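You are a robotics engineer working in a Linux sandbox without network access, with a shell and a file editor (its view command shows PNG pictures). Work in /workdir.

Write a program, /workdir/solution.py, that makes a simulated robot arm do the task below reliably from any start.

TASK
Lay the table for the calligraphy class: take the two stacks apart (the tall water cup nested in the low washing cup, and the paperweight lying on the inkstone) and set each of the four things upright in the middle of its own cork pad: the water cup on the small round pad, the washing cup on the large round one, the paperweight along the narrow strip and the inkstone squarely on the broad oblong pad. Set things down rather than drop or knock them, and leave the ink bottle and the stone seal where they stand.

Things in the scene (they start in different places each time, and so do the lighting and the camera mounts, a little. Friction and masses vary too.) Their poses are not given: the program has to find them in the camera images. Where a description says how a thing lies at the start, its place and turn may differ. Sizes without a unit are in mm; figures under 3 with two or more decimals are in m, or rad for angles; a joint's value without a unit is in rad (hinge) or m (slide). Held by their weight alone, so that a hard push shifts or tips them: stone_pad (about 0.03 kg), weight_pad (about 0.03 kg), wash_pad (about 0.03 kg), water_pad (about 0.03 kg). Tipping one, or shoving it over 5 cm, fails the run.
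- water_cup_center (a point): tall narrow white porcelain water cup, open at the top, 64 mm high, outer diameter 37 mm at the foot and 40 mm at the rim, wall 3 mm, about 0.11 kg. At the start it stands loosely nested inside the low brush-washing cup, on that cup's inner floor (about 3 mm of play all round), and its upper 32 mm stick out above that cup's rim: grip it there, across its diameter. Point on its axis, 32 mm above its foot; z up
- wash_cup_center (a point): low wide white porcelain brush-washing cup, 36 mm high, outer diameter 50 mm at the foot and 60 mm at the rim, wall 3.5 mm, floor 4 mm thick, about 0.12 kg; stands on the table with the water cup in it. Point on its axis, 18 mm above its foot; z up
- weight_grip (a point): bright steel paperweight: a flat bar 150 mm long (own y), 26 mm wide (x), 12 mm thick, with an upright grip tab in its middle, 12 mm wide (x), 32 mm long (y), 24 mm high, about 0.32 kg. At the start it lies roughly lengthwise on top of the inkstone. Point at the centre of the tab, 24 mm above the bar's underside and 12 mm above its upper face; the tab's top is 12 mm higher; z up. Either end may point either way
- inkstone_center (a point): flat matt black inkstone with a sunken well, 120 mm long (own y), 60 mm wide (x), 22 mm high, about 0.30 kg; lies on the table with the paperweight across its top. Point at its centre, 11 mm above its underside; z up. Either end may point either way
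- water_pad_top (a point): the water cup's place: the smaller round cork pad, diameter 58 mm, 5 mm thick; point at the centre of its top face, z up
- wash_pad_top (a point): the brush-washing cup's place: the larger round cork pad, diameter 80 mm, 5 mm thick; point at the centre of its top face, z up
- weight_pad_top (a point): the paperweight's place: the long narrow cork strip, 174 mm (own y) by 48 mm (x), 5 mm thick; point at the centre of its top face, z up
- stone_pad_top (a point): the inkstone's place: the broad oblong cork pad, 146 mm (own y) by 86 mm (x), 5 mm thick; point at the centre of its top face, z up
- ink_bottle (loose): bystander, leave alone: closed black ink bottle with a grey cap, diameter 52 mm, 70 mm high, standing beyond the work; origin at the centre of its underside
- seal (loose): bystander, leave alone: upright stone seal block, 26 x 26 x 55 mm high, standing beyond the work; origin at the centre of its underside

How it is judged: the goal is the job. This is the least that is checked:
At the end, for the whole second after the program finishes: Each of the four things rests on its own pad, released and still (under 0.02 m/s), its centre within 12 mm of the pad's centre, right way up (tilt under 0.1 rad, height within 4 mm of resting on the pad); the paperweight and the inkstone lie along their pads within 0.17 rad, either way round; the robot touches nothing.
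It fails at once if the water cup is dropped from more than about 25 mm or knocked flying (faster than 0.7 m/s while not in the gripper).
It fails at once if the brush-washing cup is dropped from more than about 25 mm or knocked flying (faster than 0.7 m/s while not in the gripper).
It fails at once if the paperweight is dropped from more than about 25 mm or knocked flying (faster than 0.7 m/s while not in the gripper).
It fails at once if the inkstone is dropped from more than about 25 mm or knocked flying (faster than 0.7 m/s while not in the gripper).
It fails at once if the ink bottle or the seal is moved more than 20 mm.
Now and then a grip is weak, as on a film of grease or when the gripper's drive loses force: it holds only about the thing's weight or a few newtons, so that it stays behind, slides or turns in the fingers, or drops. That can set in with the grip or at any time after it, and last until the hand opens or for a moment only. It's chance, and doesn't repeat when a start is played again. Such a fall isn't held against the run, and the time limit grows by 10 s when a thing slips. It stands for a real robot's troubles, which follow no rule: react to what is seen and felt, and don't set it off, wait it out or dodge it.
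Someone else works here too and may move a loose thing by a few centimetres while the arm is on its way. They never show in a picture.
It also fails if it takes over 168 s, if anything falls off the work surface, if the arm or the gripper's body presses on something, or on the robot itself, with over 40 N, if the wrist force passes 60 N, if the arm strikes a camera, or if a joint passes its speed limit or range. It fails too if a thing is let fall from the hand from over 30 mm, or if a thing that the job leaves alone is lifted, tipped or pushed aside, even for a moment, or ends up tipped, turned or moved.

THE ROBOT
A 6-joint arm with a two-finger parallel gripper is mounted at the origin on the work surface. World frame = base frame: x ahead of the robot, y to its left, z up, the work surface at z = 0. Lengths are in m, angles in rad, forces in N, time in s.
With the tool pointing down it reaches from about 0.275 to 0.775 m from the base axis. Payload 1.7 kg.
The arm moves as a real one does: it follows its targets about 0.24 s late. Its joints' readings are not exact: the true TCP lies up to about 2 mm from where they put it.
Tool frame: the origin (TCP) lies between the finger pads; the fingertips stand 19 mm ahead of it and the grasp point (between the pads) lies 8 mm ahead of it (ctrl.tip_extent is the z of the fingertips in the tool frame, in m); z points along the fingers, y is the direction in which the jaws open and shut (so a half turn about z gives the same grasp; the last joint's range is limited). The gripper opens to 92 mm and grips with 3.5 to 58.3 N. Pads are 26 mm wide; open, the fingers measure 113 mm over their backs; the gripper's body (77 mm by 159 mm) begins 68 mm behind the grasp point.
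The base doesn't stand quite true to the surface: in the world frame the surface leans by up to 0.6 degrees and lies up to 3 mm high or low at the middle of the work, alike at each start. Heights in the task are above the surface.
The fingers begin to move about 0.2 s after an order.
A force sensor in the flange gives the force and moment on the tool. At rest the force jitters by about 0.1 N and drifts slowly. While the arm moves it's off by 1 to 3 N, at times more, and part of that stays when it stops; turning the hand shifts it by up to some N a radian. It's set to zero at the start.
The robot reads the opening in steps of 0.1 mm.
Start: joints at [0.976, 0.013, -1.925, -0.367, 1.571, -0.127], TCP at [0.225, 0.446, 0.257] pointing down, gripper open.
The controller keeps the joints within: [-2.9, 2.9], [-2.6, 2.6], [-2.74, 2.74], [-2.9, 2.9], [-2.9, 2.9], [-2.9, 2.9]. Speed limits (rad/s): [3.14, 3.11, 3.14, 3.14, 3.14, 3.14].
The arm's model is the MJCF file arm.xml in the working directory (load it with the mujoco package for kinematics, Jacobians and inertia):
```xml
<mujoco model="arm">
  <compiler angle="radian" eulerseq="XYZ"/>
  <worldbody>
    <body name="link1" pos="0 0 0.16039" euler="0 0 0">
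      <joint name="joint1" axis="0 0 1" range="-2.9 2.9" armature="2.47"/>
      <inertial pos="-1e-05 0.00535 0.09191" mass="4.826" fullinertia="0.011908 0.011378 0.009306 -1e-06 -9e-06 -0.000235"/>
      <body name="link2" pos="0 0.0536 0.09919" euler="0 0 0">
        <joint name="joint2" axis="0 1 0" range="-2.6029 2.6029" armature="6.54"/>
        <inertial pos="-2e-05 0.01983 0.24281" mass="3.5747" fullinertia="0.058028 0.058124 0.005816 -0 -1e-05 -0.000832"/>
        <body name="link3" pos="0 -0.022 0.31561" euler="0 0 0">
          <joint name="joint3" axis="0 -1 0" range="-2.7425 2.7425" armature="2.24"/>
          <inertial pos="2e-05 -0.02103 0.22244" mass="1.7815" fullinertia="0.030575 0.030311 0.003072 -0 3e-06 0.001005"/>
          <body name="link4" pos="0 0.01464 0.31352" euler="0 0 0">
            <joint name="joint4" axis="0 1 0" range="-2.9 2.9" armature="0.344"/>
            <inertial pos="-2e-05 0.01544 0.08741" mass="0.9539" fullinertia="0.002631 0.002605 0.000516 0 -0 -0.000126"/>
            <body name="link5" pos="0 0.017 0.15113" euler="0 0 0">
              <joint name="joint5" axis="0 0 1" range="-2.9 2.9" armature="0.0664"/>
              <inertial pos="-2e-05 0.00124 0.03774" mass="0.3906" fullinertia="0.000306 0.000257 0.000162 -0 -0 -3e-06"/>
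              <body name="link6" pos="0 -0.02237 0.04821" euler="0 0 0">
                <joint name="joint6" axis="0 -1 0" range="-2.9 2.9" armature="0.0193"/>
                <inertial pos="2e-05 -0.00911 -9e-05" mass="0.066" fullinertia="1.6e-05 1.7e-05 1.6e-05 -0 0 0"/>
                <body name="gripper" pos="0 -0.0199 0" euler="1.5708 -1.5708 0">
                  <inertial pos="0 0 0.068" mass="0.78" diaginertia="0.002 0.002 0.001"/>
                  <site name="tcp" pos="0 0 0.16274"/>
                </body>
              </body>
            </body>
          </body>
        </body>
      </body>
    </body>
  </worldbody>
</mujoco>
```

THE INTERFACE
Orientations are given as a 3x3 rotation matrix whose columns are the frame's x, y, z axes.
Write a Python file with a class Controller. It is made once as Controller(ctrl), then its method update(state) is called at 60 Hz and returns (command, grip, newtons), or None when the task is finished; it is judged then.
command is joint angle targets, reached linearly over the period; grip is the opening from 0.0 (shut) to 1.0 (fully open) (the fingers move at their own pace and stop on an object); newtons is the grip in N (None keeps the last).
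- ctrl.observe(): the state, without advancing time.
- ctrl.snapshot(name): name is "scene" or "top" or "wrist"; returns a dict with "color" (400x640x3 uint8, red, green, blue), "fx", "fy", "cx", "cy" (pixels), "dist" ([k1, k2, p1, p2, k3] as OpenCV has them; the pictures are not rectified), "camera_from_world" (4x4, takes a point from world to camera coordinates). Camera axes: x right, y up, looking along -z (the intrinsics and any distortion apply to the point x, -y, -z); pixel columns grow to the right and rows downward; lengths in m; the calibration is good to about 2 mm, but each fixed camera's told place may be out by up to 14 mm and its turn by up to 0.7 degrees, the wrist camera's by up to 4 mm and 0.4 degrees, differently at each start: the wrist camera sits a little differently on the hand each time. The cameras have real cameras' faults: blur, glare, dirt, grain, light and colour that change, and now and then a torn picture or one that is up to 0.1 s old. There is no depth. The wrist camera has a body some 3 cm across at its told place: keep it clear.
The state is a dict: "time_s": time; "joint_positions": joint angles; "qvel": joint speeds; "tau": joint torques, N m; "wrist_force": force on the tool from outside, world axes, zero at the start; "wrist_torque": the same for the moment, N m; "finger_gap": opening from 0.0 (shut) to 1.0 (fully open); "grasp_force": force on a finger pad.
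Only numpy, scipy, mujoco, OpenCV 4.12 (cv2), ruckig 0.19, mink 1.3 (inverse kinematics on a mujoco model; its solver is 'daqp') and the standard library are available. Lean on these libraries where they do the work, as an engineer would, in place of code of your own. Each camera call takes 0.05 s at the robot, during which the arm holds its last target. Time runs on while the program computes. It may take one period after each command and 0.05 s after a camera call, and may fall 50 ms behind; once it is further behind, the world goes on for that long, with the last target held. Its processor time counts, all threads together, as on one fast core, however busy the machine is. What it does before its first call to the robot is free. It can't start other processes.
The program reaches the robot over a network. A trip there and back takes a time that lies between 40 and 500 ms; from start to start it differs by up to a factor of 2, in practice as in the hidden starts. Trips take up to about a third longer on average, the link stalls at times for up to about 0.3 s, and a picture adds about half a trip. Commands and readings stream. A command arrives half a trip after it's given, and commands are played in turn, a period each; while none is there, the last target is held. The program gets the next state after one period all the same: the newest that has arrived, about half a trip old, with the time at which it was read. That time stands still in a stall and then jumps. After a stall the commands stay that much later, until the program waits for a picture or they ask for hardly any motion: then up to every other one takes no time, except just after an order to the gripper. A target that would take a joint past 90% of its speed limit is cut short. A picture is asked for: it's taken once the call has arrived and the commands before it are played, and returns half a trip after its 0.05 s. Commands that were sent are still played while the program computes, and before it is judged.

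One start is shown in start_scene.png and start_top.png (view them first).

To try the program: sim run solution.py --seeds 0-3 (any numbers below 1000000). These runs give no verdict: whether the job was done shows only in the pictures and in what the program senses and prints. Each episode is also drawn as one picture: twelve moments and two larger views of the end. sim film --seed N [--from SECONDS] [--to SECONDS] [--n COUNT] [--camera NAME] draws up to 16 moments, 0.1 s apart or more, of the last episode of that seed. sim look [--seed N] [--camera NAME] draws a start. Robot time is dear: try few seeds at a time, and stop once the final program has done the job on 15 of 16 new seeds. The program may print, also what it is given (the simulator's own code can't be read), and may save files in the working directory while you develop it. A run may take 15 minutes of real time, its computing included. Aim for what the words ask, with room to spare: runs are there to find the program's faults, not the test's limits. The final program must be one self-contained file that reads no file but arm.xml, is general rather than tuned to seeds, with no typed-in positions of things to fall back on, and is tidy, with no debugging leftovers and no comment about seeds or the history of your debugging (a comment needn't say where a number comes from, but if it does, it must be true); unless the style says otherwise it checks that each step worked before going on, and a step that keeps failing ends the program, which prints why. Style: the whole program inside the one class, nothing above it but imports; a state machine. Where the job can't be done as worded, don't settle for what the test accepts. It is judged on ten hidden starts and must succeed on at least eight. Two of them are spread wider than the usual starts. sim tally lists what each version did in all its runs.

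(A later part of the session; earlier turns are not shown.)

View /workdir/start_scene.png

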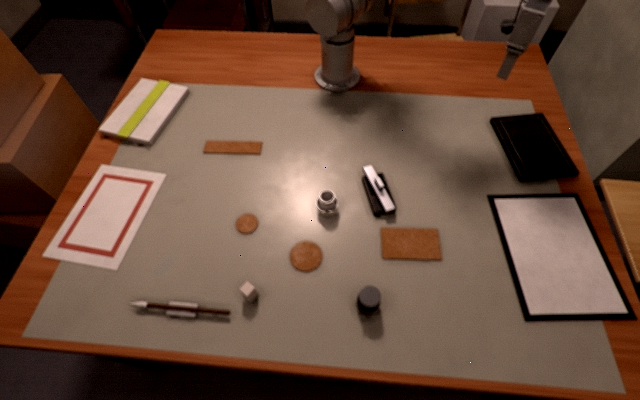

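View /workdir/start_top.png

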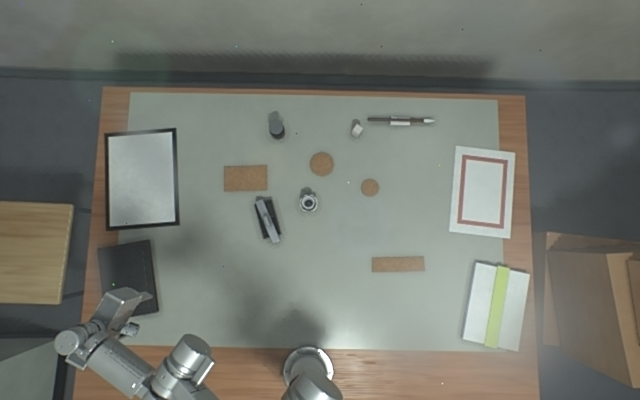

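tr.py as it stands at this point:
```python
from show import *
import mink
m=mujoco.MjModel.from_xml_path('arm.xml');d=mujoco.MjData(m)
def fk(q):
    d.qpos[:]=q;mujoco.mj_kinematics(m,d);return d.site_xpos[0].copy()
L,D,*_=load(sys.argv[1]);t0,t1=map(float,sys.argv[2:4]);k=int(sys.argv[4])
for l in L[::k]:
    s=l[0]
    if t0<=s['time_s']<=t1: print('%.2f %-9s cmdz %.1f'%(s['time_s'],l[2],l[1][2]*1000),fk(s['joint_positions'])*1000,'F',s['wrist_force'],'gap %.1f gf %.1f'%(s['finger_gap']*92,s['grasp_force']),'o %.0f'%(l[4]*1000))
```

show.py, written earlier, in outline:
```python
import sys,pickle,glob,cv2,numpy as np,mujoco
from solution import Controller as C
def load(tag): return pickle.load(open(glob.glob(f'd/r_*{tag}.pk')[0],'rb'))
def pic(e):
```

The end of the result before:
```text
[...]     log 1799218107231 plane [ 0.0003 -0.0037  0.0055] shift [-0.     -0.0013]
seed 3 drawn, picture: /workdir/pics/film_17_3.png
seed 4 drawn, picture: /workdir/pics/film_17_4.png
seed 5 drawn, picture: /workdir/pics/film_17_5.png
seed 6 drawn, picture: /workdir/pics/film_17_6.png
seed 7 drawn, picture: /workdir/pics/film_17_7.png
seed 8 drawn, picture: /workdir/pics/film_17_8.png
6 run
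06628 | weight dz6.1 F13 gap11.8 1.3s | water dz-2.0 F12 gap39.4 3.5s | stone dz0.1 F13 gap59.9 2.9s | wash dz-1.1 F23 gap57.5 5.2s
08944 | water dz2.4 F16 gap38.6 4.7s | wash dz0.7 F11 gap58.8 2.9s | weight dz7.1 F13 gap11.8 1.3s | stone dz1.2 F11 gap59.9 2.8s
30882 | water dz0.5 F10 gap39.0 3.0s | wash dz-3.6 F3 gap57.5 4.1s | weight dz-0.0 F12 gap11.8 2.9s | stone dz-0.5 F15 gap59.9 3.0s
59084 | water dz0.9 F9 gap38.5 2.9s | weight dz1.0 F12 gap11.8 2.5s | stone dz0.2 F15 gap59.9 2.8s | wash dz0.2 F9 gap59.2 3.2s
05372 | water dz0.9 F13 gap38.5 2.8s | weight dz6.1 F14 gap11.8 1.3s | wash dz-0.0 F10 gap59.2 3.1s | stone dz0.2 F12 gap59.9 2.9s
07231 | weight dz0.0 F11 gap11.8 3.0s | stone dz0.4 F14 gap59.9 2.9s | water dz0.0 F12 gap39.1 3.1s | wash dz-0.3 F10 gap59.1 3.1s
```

```bash
cd /workdir; python show.py 6628 20 28 ; python tr.py 6628 23.5 27 4; python show.py 5372 36 45;  python tr.py 5372 40 43.5 4; python show.py 0882 14 65; cp m.png m0.png; python show.py 9084 14 120|grep -A2 -E 'lift|aim'; python - <<'E'
from show import *
D=load('9084')[1];E=load('6628')[1]
sheet([e for e in D if e[0]=='det' and e[2] in('lift','aim') and 'pad' not in e[3]]+[e for e in E if e[0]=='det' and e[2] in('lift','aim') and 'pad' not in e[3]])
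E
```

View /workdir/m0.png

View /workdir/m.png

```text
      21.0 weight [704.4 -86.2  61.6] 0.904 s1.00 f0.36/0.36 rel [  0.5   0.1 -40.3]
21.0 carry weight
23.0 aim weight
      24.4 weight [620.1 244.6  15.8] 1.386 s1.00 f0.36/0.36 rel [  0.6  -0.5 -43.1]
      24.4 weight_pad [619.5 244.2  -7.1] 1.383 s1.00 f0.50/0.38 rel [  0.   0. -66.]
24.4 set_down weight
25.7 release weight
27.0 check weight
23.50 aim       cmdz 74.1 [619.3 243.1  97.1] F [ 1.  -0.5 -3.7] gap 11.8 gf 25.0 o 0
23.57 aim       cmdz 68.0 [619.9 243.6  93.6] F [ 1.4 -1.  -4.2] gap 11.8 gf 25.0 o 0
23.63 aim       cmdz 63.3 [620.5 244.   88.9] F [ 1.3 -0.5 -4.5] gap 11.8 gf 25.0 o 0
23.70 aim       cmdz 60.3 [620.8 244.2  83.3] F [ 1.3 -0.5 -3.5] gap 11.8 gf 25.0 o 0
23.77 aim       cmdz 59.1 [620.4 244.2  76.9] F [ 1.7 -0.7 -4. ] gap 11.8 gf 25.0 o 0
23.83 aim       cmdz 58.9 [619.8 244.1  70.7] F [ 1.9 -0.6 -3.3] gap 11.8 gf 25.0 o 0
23.91 aim       cmdz 58.9 [619.3 244.   65.3] F [ 1.3 -0.4 -4.6] gap 11.8 gf 25.0 o 0
23.98 aim       cmdz 58.9 [619.2 244.   62.4] F [ 0.7 -0.9 -4.9] gap 11.8 gf 25.0 o 0
24.04 aim       cmdz 58.9 [619.4 244.1  60.9] F [ 1.8 -0.2 -3.9] gap 11.8 gf 25.0 o 0
24.10 aim       cmdz 58.9 [619.5 244.2  60.4] F [ 1.3 -0.7 -4. ] gap 11.8 gf 25.0 o 0
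24.17 aim       cmdz 58.9 [619.7 244.2  60.2] F [ 1.  -0.7 -4. ] gap 11.8 gf 25.0 o 0
24.23 aim       cmdz 58.9 [619.8 244.3  60.1] F [ 1.  -1.  -3.7] gap 11.8 gf 25.0 o 0
24.30 aim       cmdz 58.9 [619.8 244.3  59.8] F [ 1.  -0.6 -3.8] gap 11.8 gf 25.0 o 0
24.49 set_down  cmdz 58.8 [619.6 244.2  59.2] F [ 0.9 -0.5 -4.2] gap 11.8 gf 25.0 o 0
24.57 set_down  cmdz 58.1 [619.6 244.2  59.1] F [ 1.1 -0.3 -4. ] gap 11.9 gf 12.0 o 0
24.63 set_down  cmdz 56.0 [619.6 244.2  59. ] F [ 0.8 -0.5 -4.2] gap 11.9 gf 12.0 o 0
24.70 set_down  cmdz 53.4 [619.6 244.2  59. ] F [ 1.2 -0.2 -3.8] gap 11.9 gf 12.0 o 0
24.76 set_down  cmdz 50.8 [619.6 244.2  58.7] F [ 1.6 -0.3 -3.7] gap 11.9 gf 12.0 o 0
24.83 set_down  cmdz 48.1 [619.7 244.3  57.6] F [ 1.1 -0.8 -4. ] gap 11.9 gf 12.0 o 0
24.89 set_down  cmdz 45.5 [619.7 244.3  56.1] F [ 1.  -0.6 -4. ] gap 11.9 gf 12.0 o 0
24.96 set_down  cmdz 42.8 [619.6 244.2  53.8] F [ 0.6 -0.8 -4.5] gap 11.9 gf 12.0 o 0
25.02 set_down  cmdz 40.8 [619.5 244.2  51.2] F [ 1.5 -1.1 -4.2] gap 11.9 gf 12.0 o 0
25.09 set_down  cmdz 40.0 [619.4 244.2  48.6] F [ 1.6 -0.9 -4.2] gap 11.9 gf 12.0 o 0
25.16 set_down  cmdz 39.9 [619.3 244.1  46. ] F [ 1.7 -0.3 -4. ] gap 11.9 gf 12.0 o 0
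25.23 set_down  cmdz 39.9 [619.2 244.1  43.6] F [ 1.4 -0.4 -4.3] gap 11.9 gf 12.0 o 0
25.29 set_down  cmdz 39.9 [619.2 244.1  42.1] F [-1.5 -1.5  2.8] gap 11.9 gf 12.0 o 0
25.36 set_down  cmdz 39.9 [619.8 244.3  42. ] F [-1.3 -1.6  4.6] gap 11.9 gf 12.0 o 0
25.43 set_down  cmdz 40.0 [619.9 244.3  42. ] F [-2.4 -1.9  6.5] gap 11.9 gf 12.0 o 0
25.49 set_down  cmdz 40.7 [620.1 244.4  42. ] F [-2.6 -2.1  7.7] gap 11.9 gf 12.0 o 0
25.56 set_down  cmdz 41.9 [620.2 244.4  42. ] F [-2.7 -2.2  8.2] gap 11.9 gf 12.0 o 0
25.62 set_down  cmdz 42.9 [620.2 244.4  42. ] F [-2.5 -2.   8.4] gap 11.9 gf 12.0 o 0
25.69 set_down  cmdz 43.0 [620.2 244.4  42. ] F [-2.6 -2.   8.1] gap 11.9 gf 12.0 o 0
25.76 release   cmdz 43.0 [620.2 244.4  42. ] F [-2.5 -2.   8.3] gap 11.9 gf 12.0 o 42
25.82 release   cmdz 43.0 [620.2 244.4  42. ] F [-2.5 -1.8  8.2] gap 11.9 gf 12.0 o 42
25.89 release   cmdz 43.0 [620.2 244.4  42. ] F [-2.5 -2.   8.3] gap 11.9 gf 12.0 o 42
25.97 release   cmdz 43.0 [620.2 244.4  42. ] F [-1.6 -1.4  8.6] gap 11.9 gf 12.0 o 42
26.03 release   cmdz 43.0 [619.6 244.2  41.4] F [ 1.1 -0.7  0.2] gap 21.0 gf 0.0 o 42
26.10 release   cmdz 43.0 [619.3 244.1  41.1] F [ 1.1 -0.5  0.2] gap 35.2 gf 0.0 o 42
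26.17 release   cmdz 43.1 [619.1 244.1  40.9] F [ 1.6 -0.3  0.5] gap 40.3 gf 0.0 o 42
26.23 release   cmdz 44.4 [619.  244.   40.9] F [ 1.4 -0.6  0.1] gap 41.5 gf 0.0 o 42
26.30 release   cmdz 48.0 [619.1 244.1  41.4] F [ 1.6 -0.2 -0.1] gap 41.9 gf 0.0 o 42
26.36 release   cmdz 54.4 [619.2 244.1  42. ] F [ 0.7 -0.3 -0.5] gap 41.9 gf 0.0 o 42
26.43 release   cmdz 63.6 [619.2 244.1  42.9] F [ 1.  -0.5 -0.7] gap 41.9 gf 0.0 o 42
26.49 release   cmdz 75.3 [619.1 244.1  44.8] F [ 0.  -0.2 -0.8] gap 41.9 gf 0.0 o 42
26.56 release   cmdz 88.1 [619.1 244.1  48.6] F [ 1.4 -0.9 -1.1] gap 41.9 gf 0.0 o 42
26.62 release   cmdz 100.6 [619.  244.   54.6] F [ 1.5 -0.4 -0.2] gap 41.9 gf 0.0 o 42
26.69 release   cmdz 111.4 [618.9 244.   62.9] F [ 2.2 -0.8 -0.4] gap 41.9 gf 0.0 o 42
26.77 release   cmdz 119.5 [618.9 244.   74.5] F [ 2.  -0.5 -1.9] gap 41.9 gf 0.0 o 42
26.82 release   cmdz 124.8 [619.2 244.1  84.6] F [ 1.7 -0.5 -1.2] gap 41.9 gf 0.0 o 42
26.89 release   cmdz 127.3 [619.7 244.2  96.1] F [0.1 0.2 0.6] gap 41.9 gf 0.0 o 42
26.96 release   cmdz 127.9 [620.  244.3 106.5] F [ 0.8 -0.2  0.2] gap 41.9 gf 0.0 o 42
      36.2 weight [509.7 176.7  31.2] 1.199 s1.00 f0.36/0.36 rel [  0.3   0.2 -43.2]
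36.2 carry weight
39.8 aim weight
      40.9 weight [ 393.2 -257.3   17.2] -1.368 s1.00 f0.36/0.36 rel [ -0.    0.  -44.2]
      40.9 weight_pad [ 393.2 -257.3   -4.6] 1.769 s1.00 f0.49/0.39 rel [  0.   0. -66.]
40.9 set_down weight
42.2 release weight
43.4 check weight
      44.6 weight [ 393.9 -258.1   -1.4] 1.774 s0.86 f0.96/1.00 rel [  18.9    0.5 -131.8]
      44.6 weight_pad [ 393.8 -256.7   -4.7] 1.769 s0.98 f1.00/1.00 rel [  17.5    0.8 -135.2]
44.6 choose weight
44.7 locate wash
40.06 aim       cmdz 66.4 [ 392.2 -254.    75.6] F [-3.7 -4.2 -2.5] gap 11.8 gf 25.0 o 0
40.12 aim       cmdz 63.5 [ 392.5 -255.    74.4] F [-3.2 -3.8 -3.1] gap 11.8 gf 25.0 o 0
40.19 aim       cmdz 61.8 [ 392.3 -255.4   72.2] F [-4.1 -3.  -2.8] gap 11.8 gf 25.0 o 0
40.26 aim       cmdz 61.5 [ 392.5 -256.    69.9] F [-3.7 -3.8 -2.5] gap 11.8 gf 25.0 o 0
40.33 aim       cmdz 61.4 [ 392.6 -256.4   67.2] F [-3.5 -4.6 -2.9] gap 11.8 gf 25.0 o 0
40.39 aim       cmdz 61.4 [ 392.6 -256.5   64.6] F [-3.3 -4.8 -3.2] gap 11.8 gf 25.0 o 0
40.46 aim       cmdz 61.4 [ 392.5 -256.6   62.8] F [-4.4 -4.4 -3.5] gap 11.8 gf 25.0 o 0
40.52 aim       cmdz 61.4 [ 392.6 -256.7   62. ] F [-3.8 -4.4 -3.6] gap 11.8 gf 25.0 o 0
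40.59 aim       cmdz 61.4 [ 392.8 -257.    61.8] F [-3.9 -4.1 -3.8] gap 11.8 gf 25.0 o 0
40.65 aim       cmdz 61.4 [ 393.  -257.2   61.8] F [-4.1 -4.  -3.2] gap 11.8 gf 25.0 o 0
40.73 aim       cmdz 61.4 [ 393.2 -257.3   61.8] F [-4.  -4.2 -3.4] gap 11.8 gf 25.0 o 0
40.94 set_down  cmdz 61.4 [ 393.2 -257.3   61.6] F [-3.9 -4.4 -3.5] gap 11.8 gf 25.0 o 0
41.01 set_down  cmdz 60.9 [ 393.2 -257.3   61.5] F [-3.8 -4.  -3.2] gap 11.9 gf 12.0 o 0
41.08 set_down  cmdz 59.2 [ 393.2 -257.3   61.5] F [-3.9 -4.3 -3.5] gap 11.9 gf 12.0 o 0
41.14 set_down  cmdz 56.6 [ 393.2 -257.3   61.5] F [-3.7 -4.4 -3.2] gap 11.9 gf 12.0 o 0
41.20 set_down  cmdz 54.0 [ 393.2 -257.4   61.3] F [-3.8 -4.4 -3.2] gap 11.9 gf 12.0 o 0
41.27 set_down  cmdz 51.3 [ 393.3 -257.5   60.7] F [-3.6 -4.2 -2.6] gap 11.9 gf 12.0 o 0
41.34 set_down  cmdz 48.7 [ 393.4 -257.5   59.3] F [-4.1 -4.3 -2.9] gap 11.9 gf 12.0 o 0
41.40 set_down  cmdz 46.0 [ 393.4 -257.5   57.5] F [-4.1 -4.  -2.9] gap 11.9 gf 12.0 o 0
41.48 set_down  cmdz 43.7 [ 393.3 -257.4   54.8] F [-3.1 -4.3 -3.3] gap 11.9 gf 12.0 o 0
41.54 set_down  cmdz 42.6 [ 393.2 -257.3   52.2] F [-4.8 -3.7 -3.4] gap 11.9 gf 12.0 o 0
41.60 set_down  cmdz 42.4 [ 393.1 -257.3   49.9] F [-4.3 -3.9 -3. ] gap 11.9 gf 12.0 o 0
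41.67 set_down  cmdz 42.4 [ 393.  -257.2   47.4] F [-4.  -4.  -3.1] gap 11.9 gf 12.0 o 0
41.74 set_down  cmdz 42.4 [ 392.9 -257.1   45. ] F [-3.6 -4.1 -3.8] gap 11.9 gf 12.0 o 0
41.80 set_down  cmdz 42.4 [ 393.4 -257.6   44.6] F [-5.1 -3.2  3.3] gap 11.9 gf 12.0 o 0
41.88 set_down  cmdz 42.4 [ 394.  -258.    44.6] F [-6.2 -1.9  6.8] gap 11.9 gf 12.0 o 0
41.94 set_down  cmdz 42.7 [ 394.2 -258.2   44.5] F [-6.8 -1.5  8.1] gap 11.9 gf 12.0 o 0
42.01 set_down  cmdz 43.8 [ 394.4 -258.3   44.5] F [-7.1 -1.3  9. ] gap 11.9 gf 12.0 o 0
42.07 set_down  cmdz 45.0 [ 394.5 -258.4   44.5] F [-7.2 -1.4  9.5] gap 11.9 gf 12.0 o 0
42.14 set_down  cmdz 45.5 [ 394.5 -258.4   44.5] F [-7.2 -1.3  9.4] gap 11.9 gf 12.0 o 0
42.21 release   cmdz 45.6 [ 394.5 -258.4   44.5] F [-7.2 -1.3  9.4] gap 11.9 gf 12.0 o 42
42.27 release   cmdz 45.6 [ 394.5 -258.4   44.5] F [-6.8 -1.9  9.9] gap 11.9 gf 12.0 o 42
42.33 release   cmdz 45.6 [ 394.4 -258.4   44.6] F [-3.8 -6.5  3.3] gap 11.9 gf 12.0 o 42
42.40 release   cmdz 45.6 [ 394.2 -258.3   44.6] F [-2.6 -5.5  2. ] gap 11.9 gf 12.0 o 42
42.47 release   cmdz 45.6 [ 393.9 -258.1   44.6] F [-3.6 -4.3 -0.7] gap 12.2 gf 0.1 o 42
42.54 release   cmdz 45.6 [ 393.8 -257.9   44.8] F [-3.9 -4.3 -0.3] gap 24.6 gf 0.0 o 42
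42.61 release   cmdz 45.6 [ 393.9 -258.    45.3] F [-3.6 -4.1 -0.3] gap 37.2 gf 0.0 o 42
42.67 release   cmdz 45.8 [ 394.  -258.1   45.6] F [-3.6 -4.  -0.3] gap 40.6 gf 0.0 o 42
42.73 release   cmdz 47.5 [ 393.9 -258.    45.8] F [-4.1 -4.2 -0. ] gap 41.6 gf 0.0 o 42
42.81 release   cmdz 51.9 [ 393.7 -257.8   45.8] F [-3.9 -4.3 -0.4] gap 41.9 gf 0.0 o 42
42.88 release   cmdz 59.0 [ 393.4 -257.6   45.8] F [-4.2 -5.  -0.2] gap 41.9 gf 0.0 o 42
42.93 release   cmdz 68.8 [ 393.2 -257.4   46.1] F [-3.8 -4.7 -0.6] gap 41.9 gf 0.0 o 42
43.00 release   cmdz 80.9 [ 392.9 -257.1   47.7] F [-3.9 -4.  -0.5] gap 41.9 gf 0.0 o 42
43.08 release   cmdz 93.8 [ 392.7 -257.    51.8] F [-3.5 -4.5  0.3] gap 41.9 gf 0.0 o 42
43.14 release   cmdz 106.1 [ 392.5 -256.8   57.9] F [-2.7 -4.4 -0.4] gap 41.9 gf 0.0 o 42
43.20 release   cmdz 116.2 [ 392.2 -256.6   64.8] F [-3.  -3.7 -0.9] gap 41.9 gf 0.0 o 42
43.27 release   cmdz 123.6 [ 391.7 -256.1   75.5] F [-3.6 -4.6 -1.2] gap 41.9 gf 0.0 o 42
43.34 release   cmdz 128.2 [ 391.8 -256.2   86.6] F [-4.2 -4.7 -0.6] gap 41.9 gf 0.0 o 42
43.36 release   cmdz 130.1 [ 391.9 -256.3   89.5] F [-4.1 -3.6 -0.4] gap 41.9 gf 0.0 o 42
43.36 release   cmdz 130.4 [ 391.9 -256.3   89.5] F [-4.1 -3.6 -0.4] gap 41.9 gf 0.0 o 42
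43.36 check     cmdz 130.4 [ 391.9 -256.3   89.5] F [-4.1 -3.6 -0.4] gap 41.9 gf 0.0 o 92
      16.0 water [ 571.7 -142.1    0.6] 0.000 s0.97 f0.92/1.00 rel [  50.6   -2.2 -131.3]
16.0 reach water
      17.7 water [ 571.7 -142.1    0.9] 0.000 s0.00 f0.33/0.39 rel [  0.   0. -95.]
17.7 locate water
      19.6 water [ 571.8 -142.2    0.7] 0.000 s0.97 f0.92/1.00 rel [  50.1   -0.  -131.2]
19.6 reach water
      21.2 water [ 571.8 -142.2    0.9] 0.000 s1.00 f0.31/0.39 rel [  0.   0. -95.]
22.6 grasp water
23.3 lift water
      25.4 water [ 576.1 -144.3   61.1] -0.244 s0.00 f0.43/0.69 rel [  4.7  -1.1 -46.7]
25.4 put_back water
30.9 recover water
32.1 locate water
      33.3 water [ 572.6 -142.6    0.6] 0.000 s0.98 f0.92/1.00 rel [  50.9   -0.2 -131.2]
33.3 reach water
      35.0 water [ 572.6 -142.6    0.9] 0.000 s1.00 f0.34/0.39 rel [  0.   0. -95.]
36.4 grasp water
37.0 lift water
      39.2 water [ 577.  -144.8   61. ] -0.244 s0.00 f0.46/0.70 rel [  4.8  -1.1 -46.8]
39.8 carry water
41.3 aim water
      42.7 water [676.2  -2.6  30.9] -0.003 s1.00 f0.38/0.73 rel [ -0.3  -0.4 -60. ]
      42.7 water_pad [676.4  -2.1  -3.1] 0.000 s1.00 f0.59/0.36 rel [  0.   0. -94.]
42.7 set_down water
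45.6 release water
46.9 check water
      48.4 water [676.3  -2.3   2.2] 0.000 s0.97 f0.91/1.00 rel [  49.9   -0.2 -129.7]
      48.4 water_pad [677.   -2.5  -3.1] -0.000 s0.58 f0.52/0.52 rel [  50.6   -0.4 -135. ]
48.4 choose water
48.4 locate wash
      50.0 wash [ 571.8 -142.2   -2.6] -0.000 s0.95 f0.95/1.00 rel [  49.1    0.1 -134.4]
50.0 reach wash
      51.8 wash [ 571.8 -142.2   -3.1] -0.000 s1.00 f0.34/0.30 rel [  0.   0. -67.]
53.2 grasp wash
53.8 lift wash
      55.3 wash [ 572.3 -142.9   37.7] -0.244 s1.00 f0.46/0.75 rel [  0.6  -0.5 -29.8]
55.3 carry wash
56.4 aim wash
      57.4 wash [571.5  12.8  34.3] 0.023 s1.00 f0.46/0.74 rel [  0.8  -0.5 -29.2]
      57.4 wash_pad [570.6  13.3  -2.5] -0.000 s1.00 f0.48/0.21 rel [  0.   0. -66.]
57.4 set_down wash
61.4 release wash
62.8 check wash
      64.0 wash [570.6  13.    3.3] -0.000 s0.93 f0.91/1.00 rel [  49.9   -0.3 -129.2]
      64.0 wash_pad [570.4  13.5  -2.7] -0.000 s0.98 f0.72/0.72 rel [  49.8    0.2 -135.2]
64.0 choose wash
64.0 locate weight
19.9 lift water
      22.1 water [ 554.  -325.6   56.3] -0.531 s0.00 f0.30/0.70 rel [  1.4  -0.3 -54.5]
22.1 put_back water
--
33.8 lift water
      35.9 water [ 555.1 -326.8   57.6] -0.531 s0.00 f0.34/0.70 rel [  1.9  -0.5 -53.2]
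36.6 carry water
39.2 aim water
      40.6 water [652.1 181.7  33.9] 0.272 s1.00 f0.47/0.71 rel [ -0.1  -0.4 -59.9]
      40.6 water_pad [652.1 182.1  -0.2] -0.000 s1.00 f0.57/0.26 rel [  0.   0. -94.]
--
52.0 lift weight
      53.2 weight [487.9  22.1  36.1] -0.992 s1.00 f0.35/0.35 rel [ -0.8  -0.6 -39.4]
53.2 carry weight
55.4 aim weight
      56.5 weight [423.9 246.5  25.9] 1.471 s1.00 f0.35/0.35 rel [ -0.9  -0.3 -39.7]
      56.5 weight_pad [423.7 247.5  -0.5] 1.473 s1.00 f0.49/0.37 rel [  0.   0. -66.]
--
68.2 lift stone
      69.6 stone [490.9  20.   37.7] -0.953 s0.00 f0.16/0.65 rel [  0.9  -0.3 -26.4]
69.6 recover stone
--
77.2 lift stone
      78.6 stone [511.   36.7  38.4] -0.953 s1.00 f0.46/0.52 rel [ -1.2  -0.6 -25.8]
78.6 carry stone
80.5 aim stone
      81.6 stone [ 384.9 -266.9   24.9] -1.638 s1.00 f0.44/0.51 rel [ -1.1  -0.4 -25.3]
      81.6 stone_pad [ 385.2 -268.    -1.7] 1.501 s1.00 f0.49/0.30 rel [  0.   0. -52.]
--
92.6 lift wash
      94.7 wash [ 553.6 -325.6   42.1] -0.531 s0.00 f0.32/0.76 rel [  1.   -0.6 -27.6]
94.7 put_back wash
--
106.9 lift wash
      108.9 wash [ 555.1 -326.9   41.5] -0.531 s0.00 f0.30/0.76 rel [  0.9  -0.6 -28.1]
109.5 carry wash
111.7 aim wash
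      113.0 wash [711.3  49.7  34.9] 0.070 s1.00 f0.44/0.77 rel [  0.2  -0.2 -30.7]
      113.0 wash_pad [711.1  49.8  -0.4] 0.000 s1.00 f0.47/0.14 rel [  0.   0. -66.]
```

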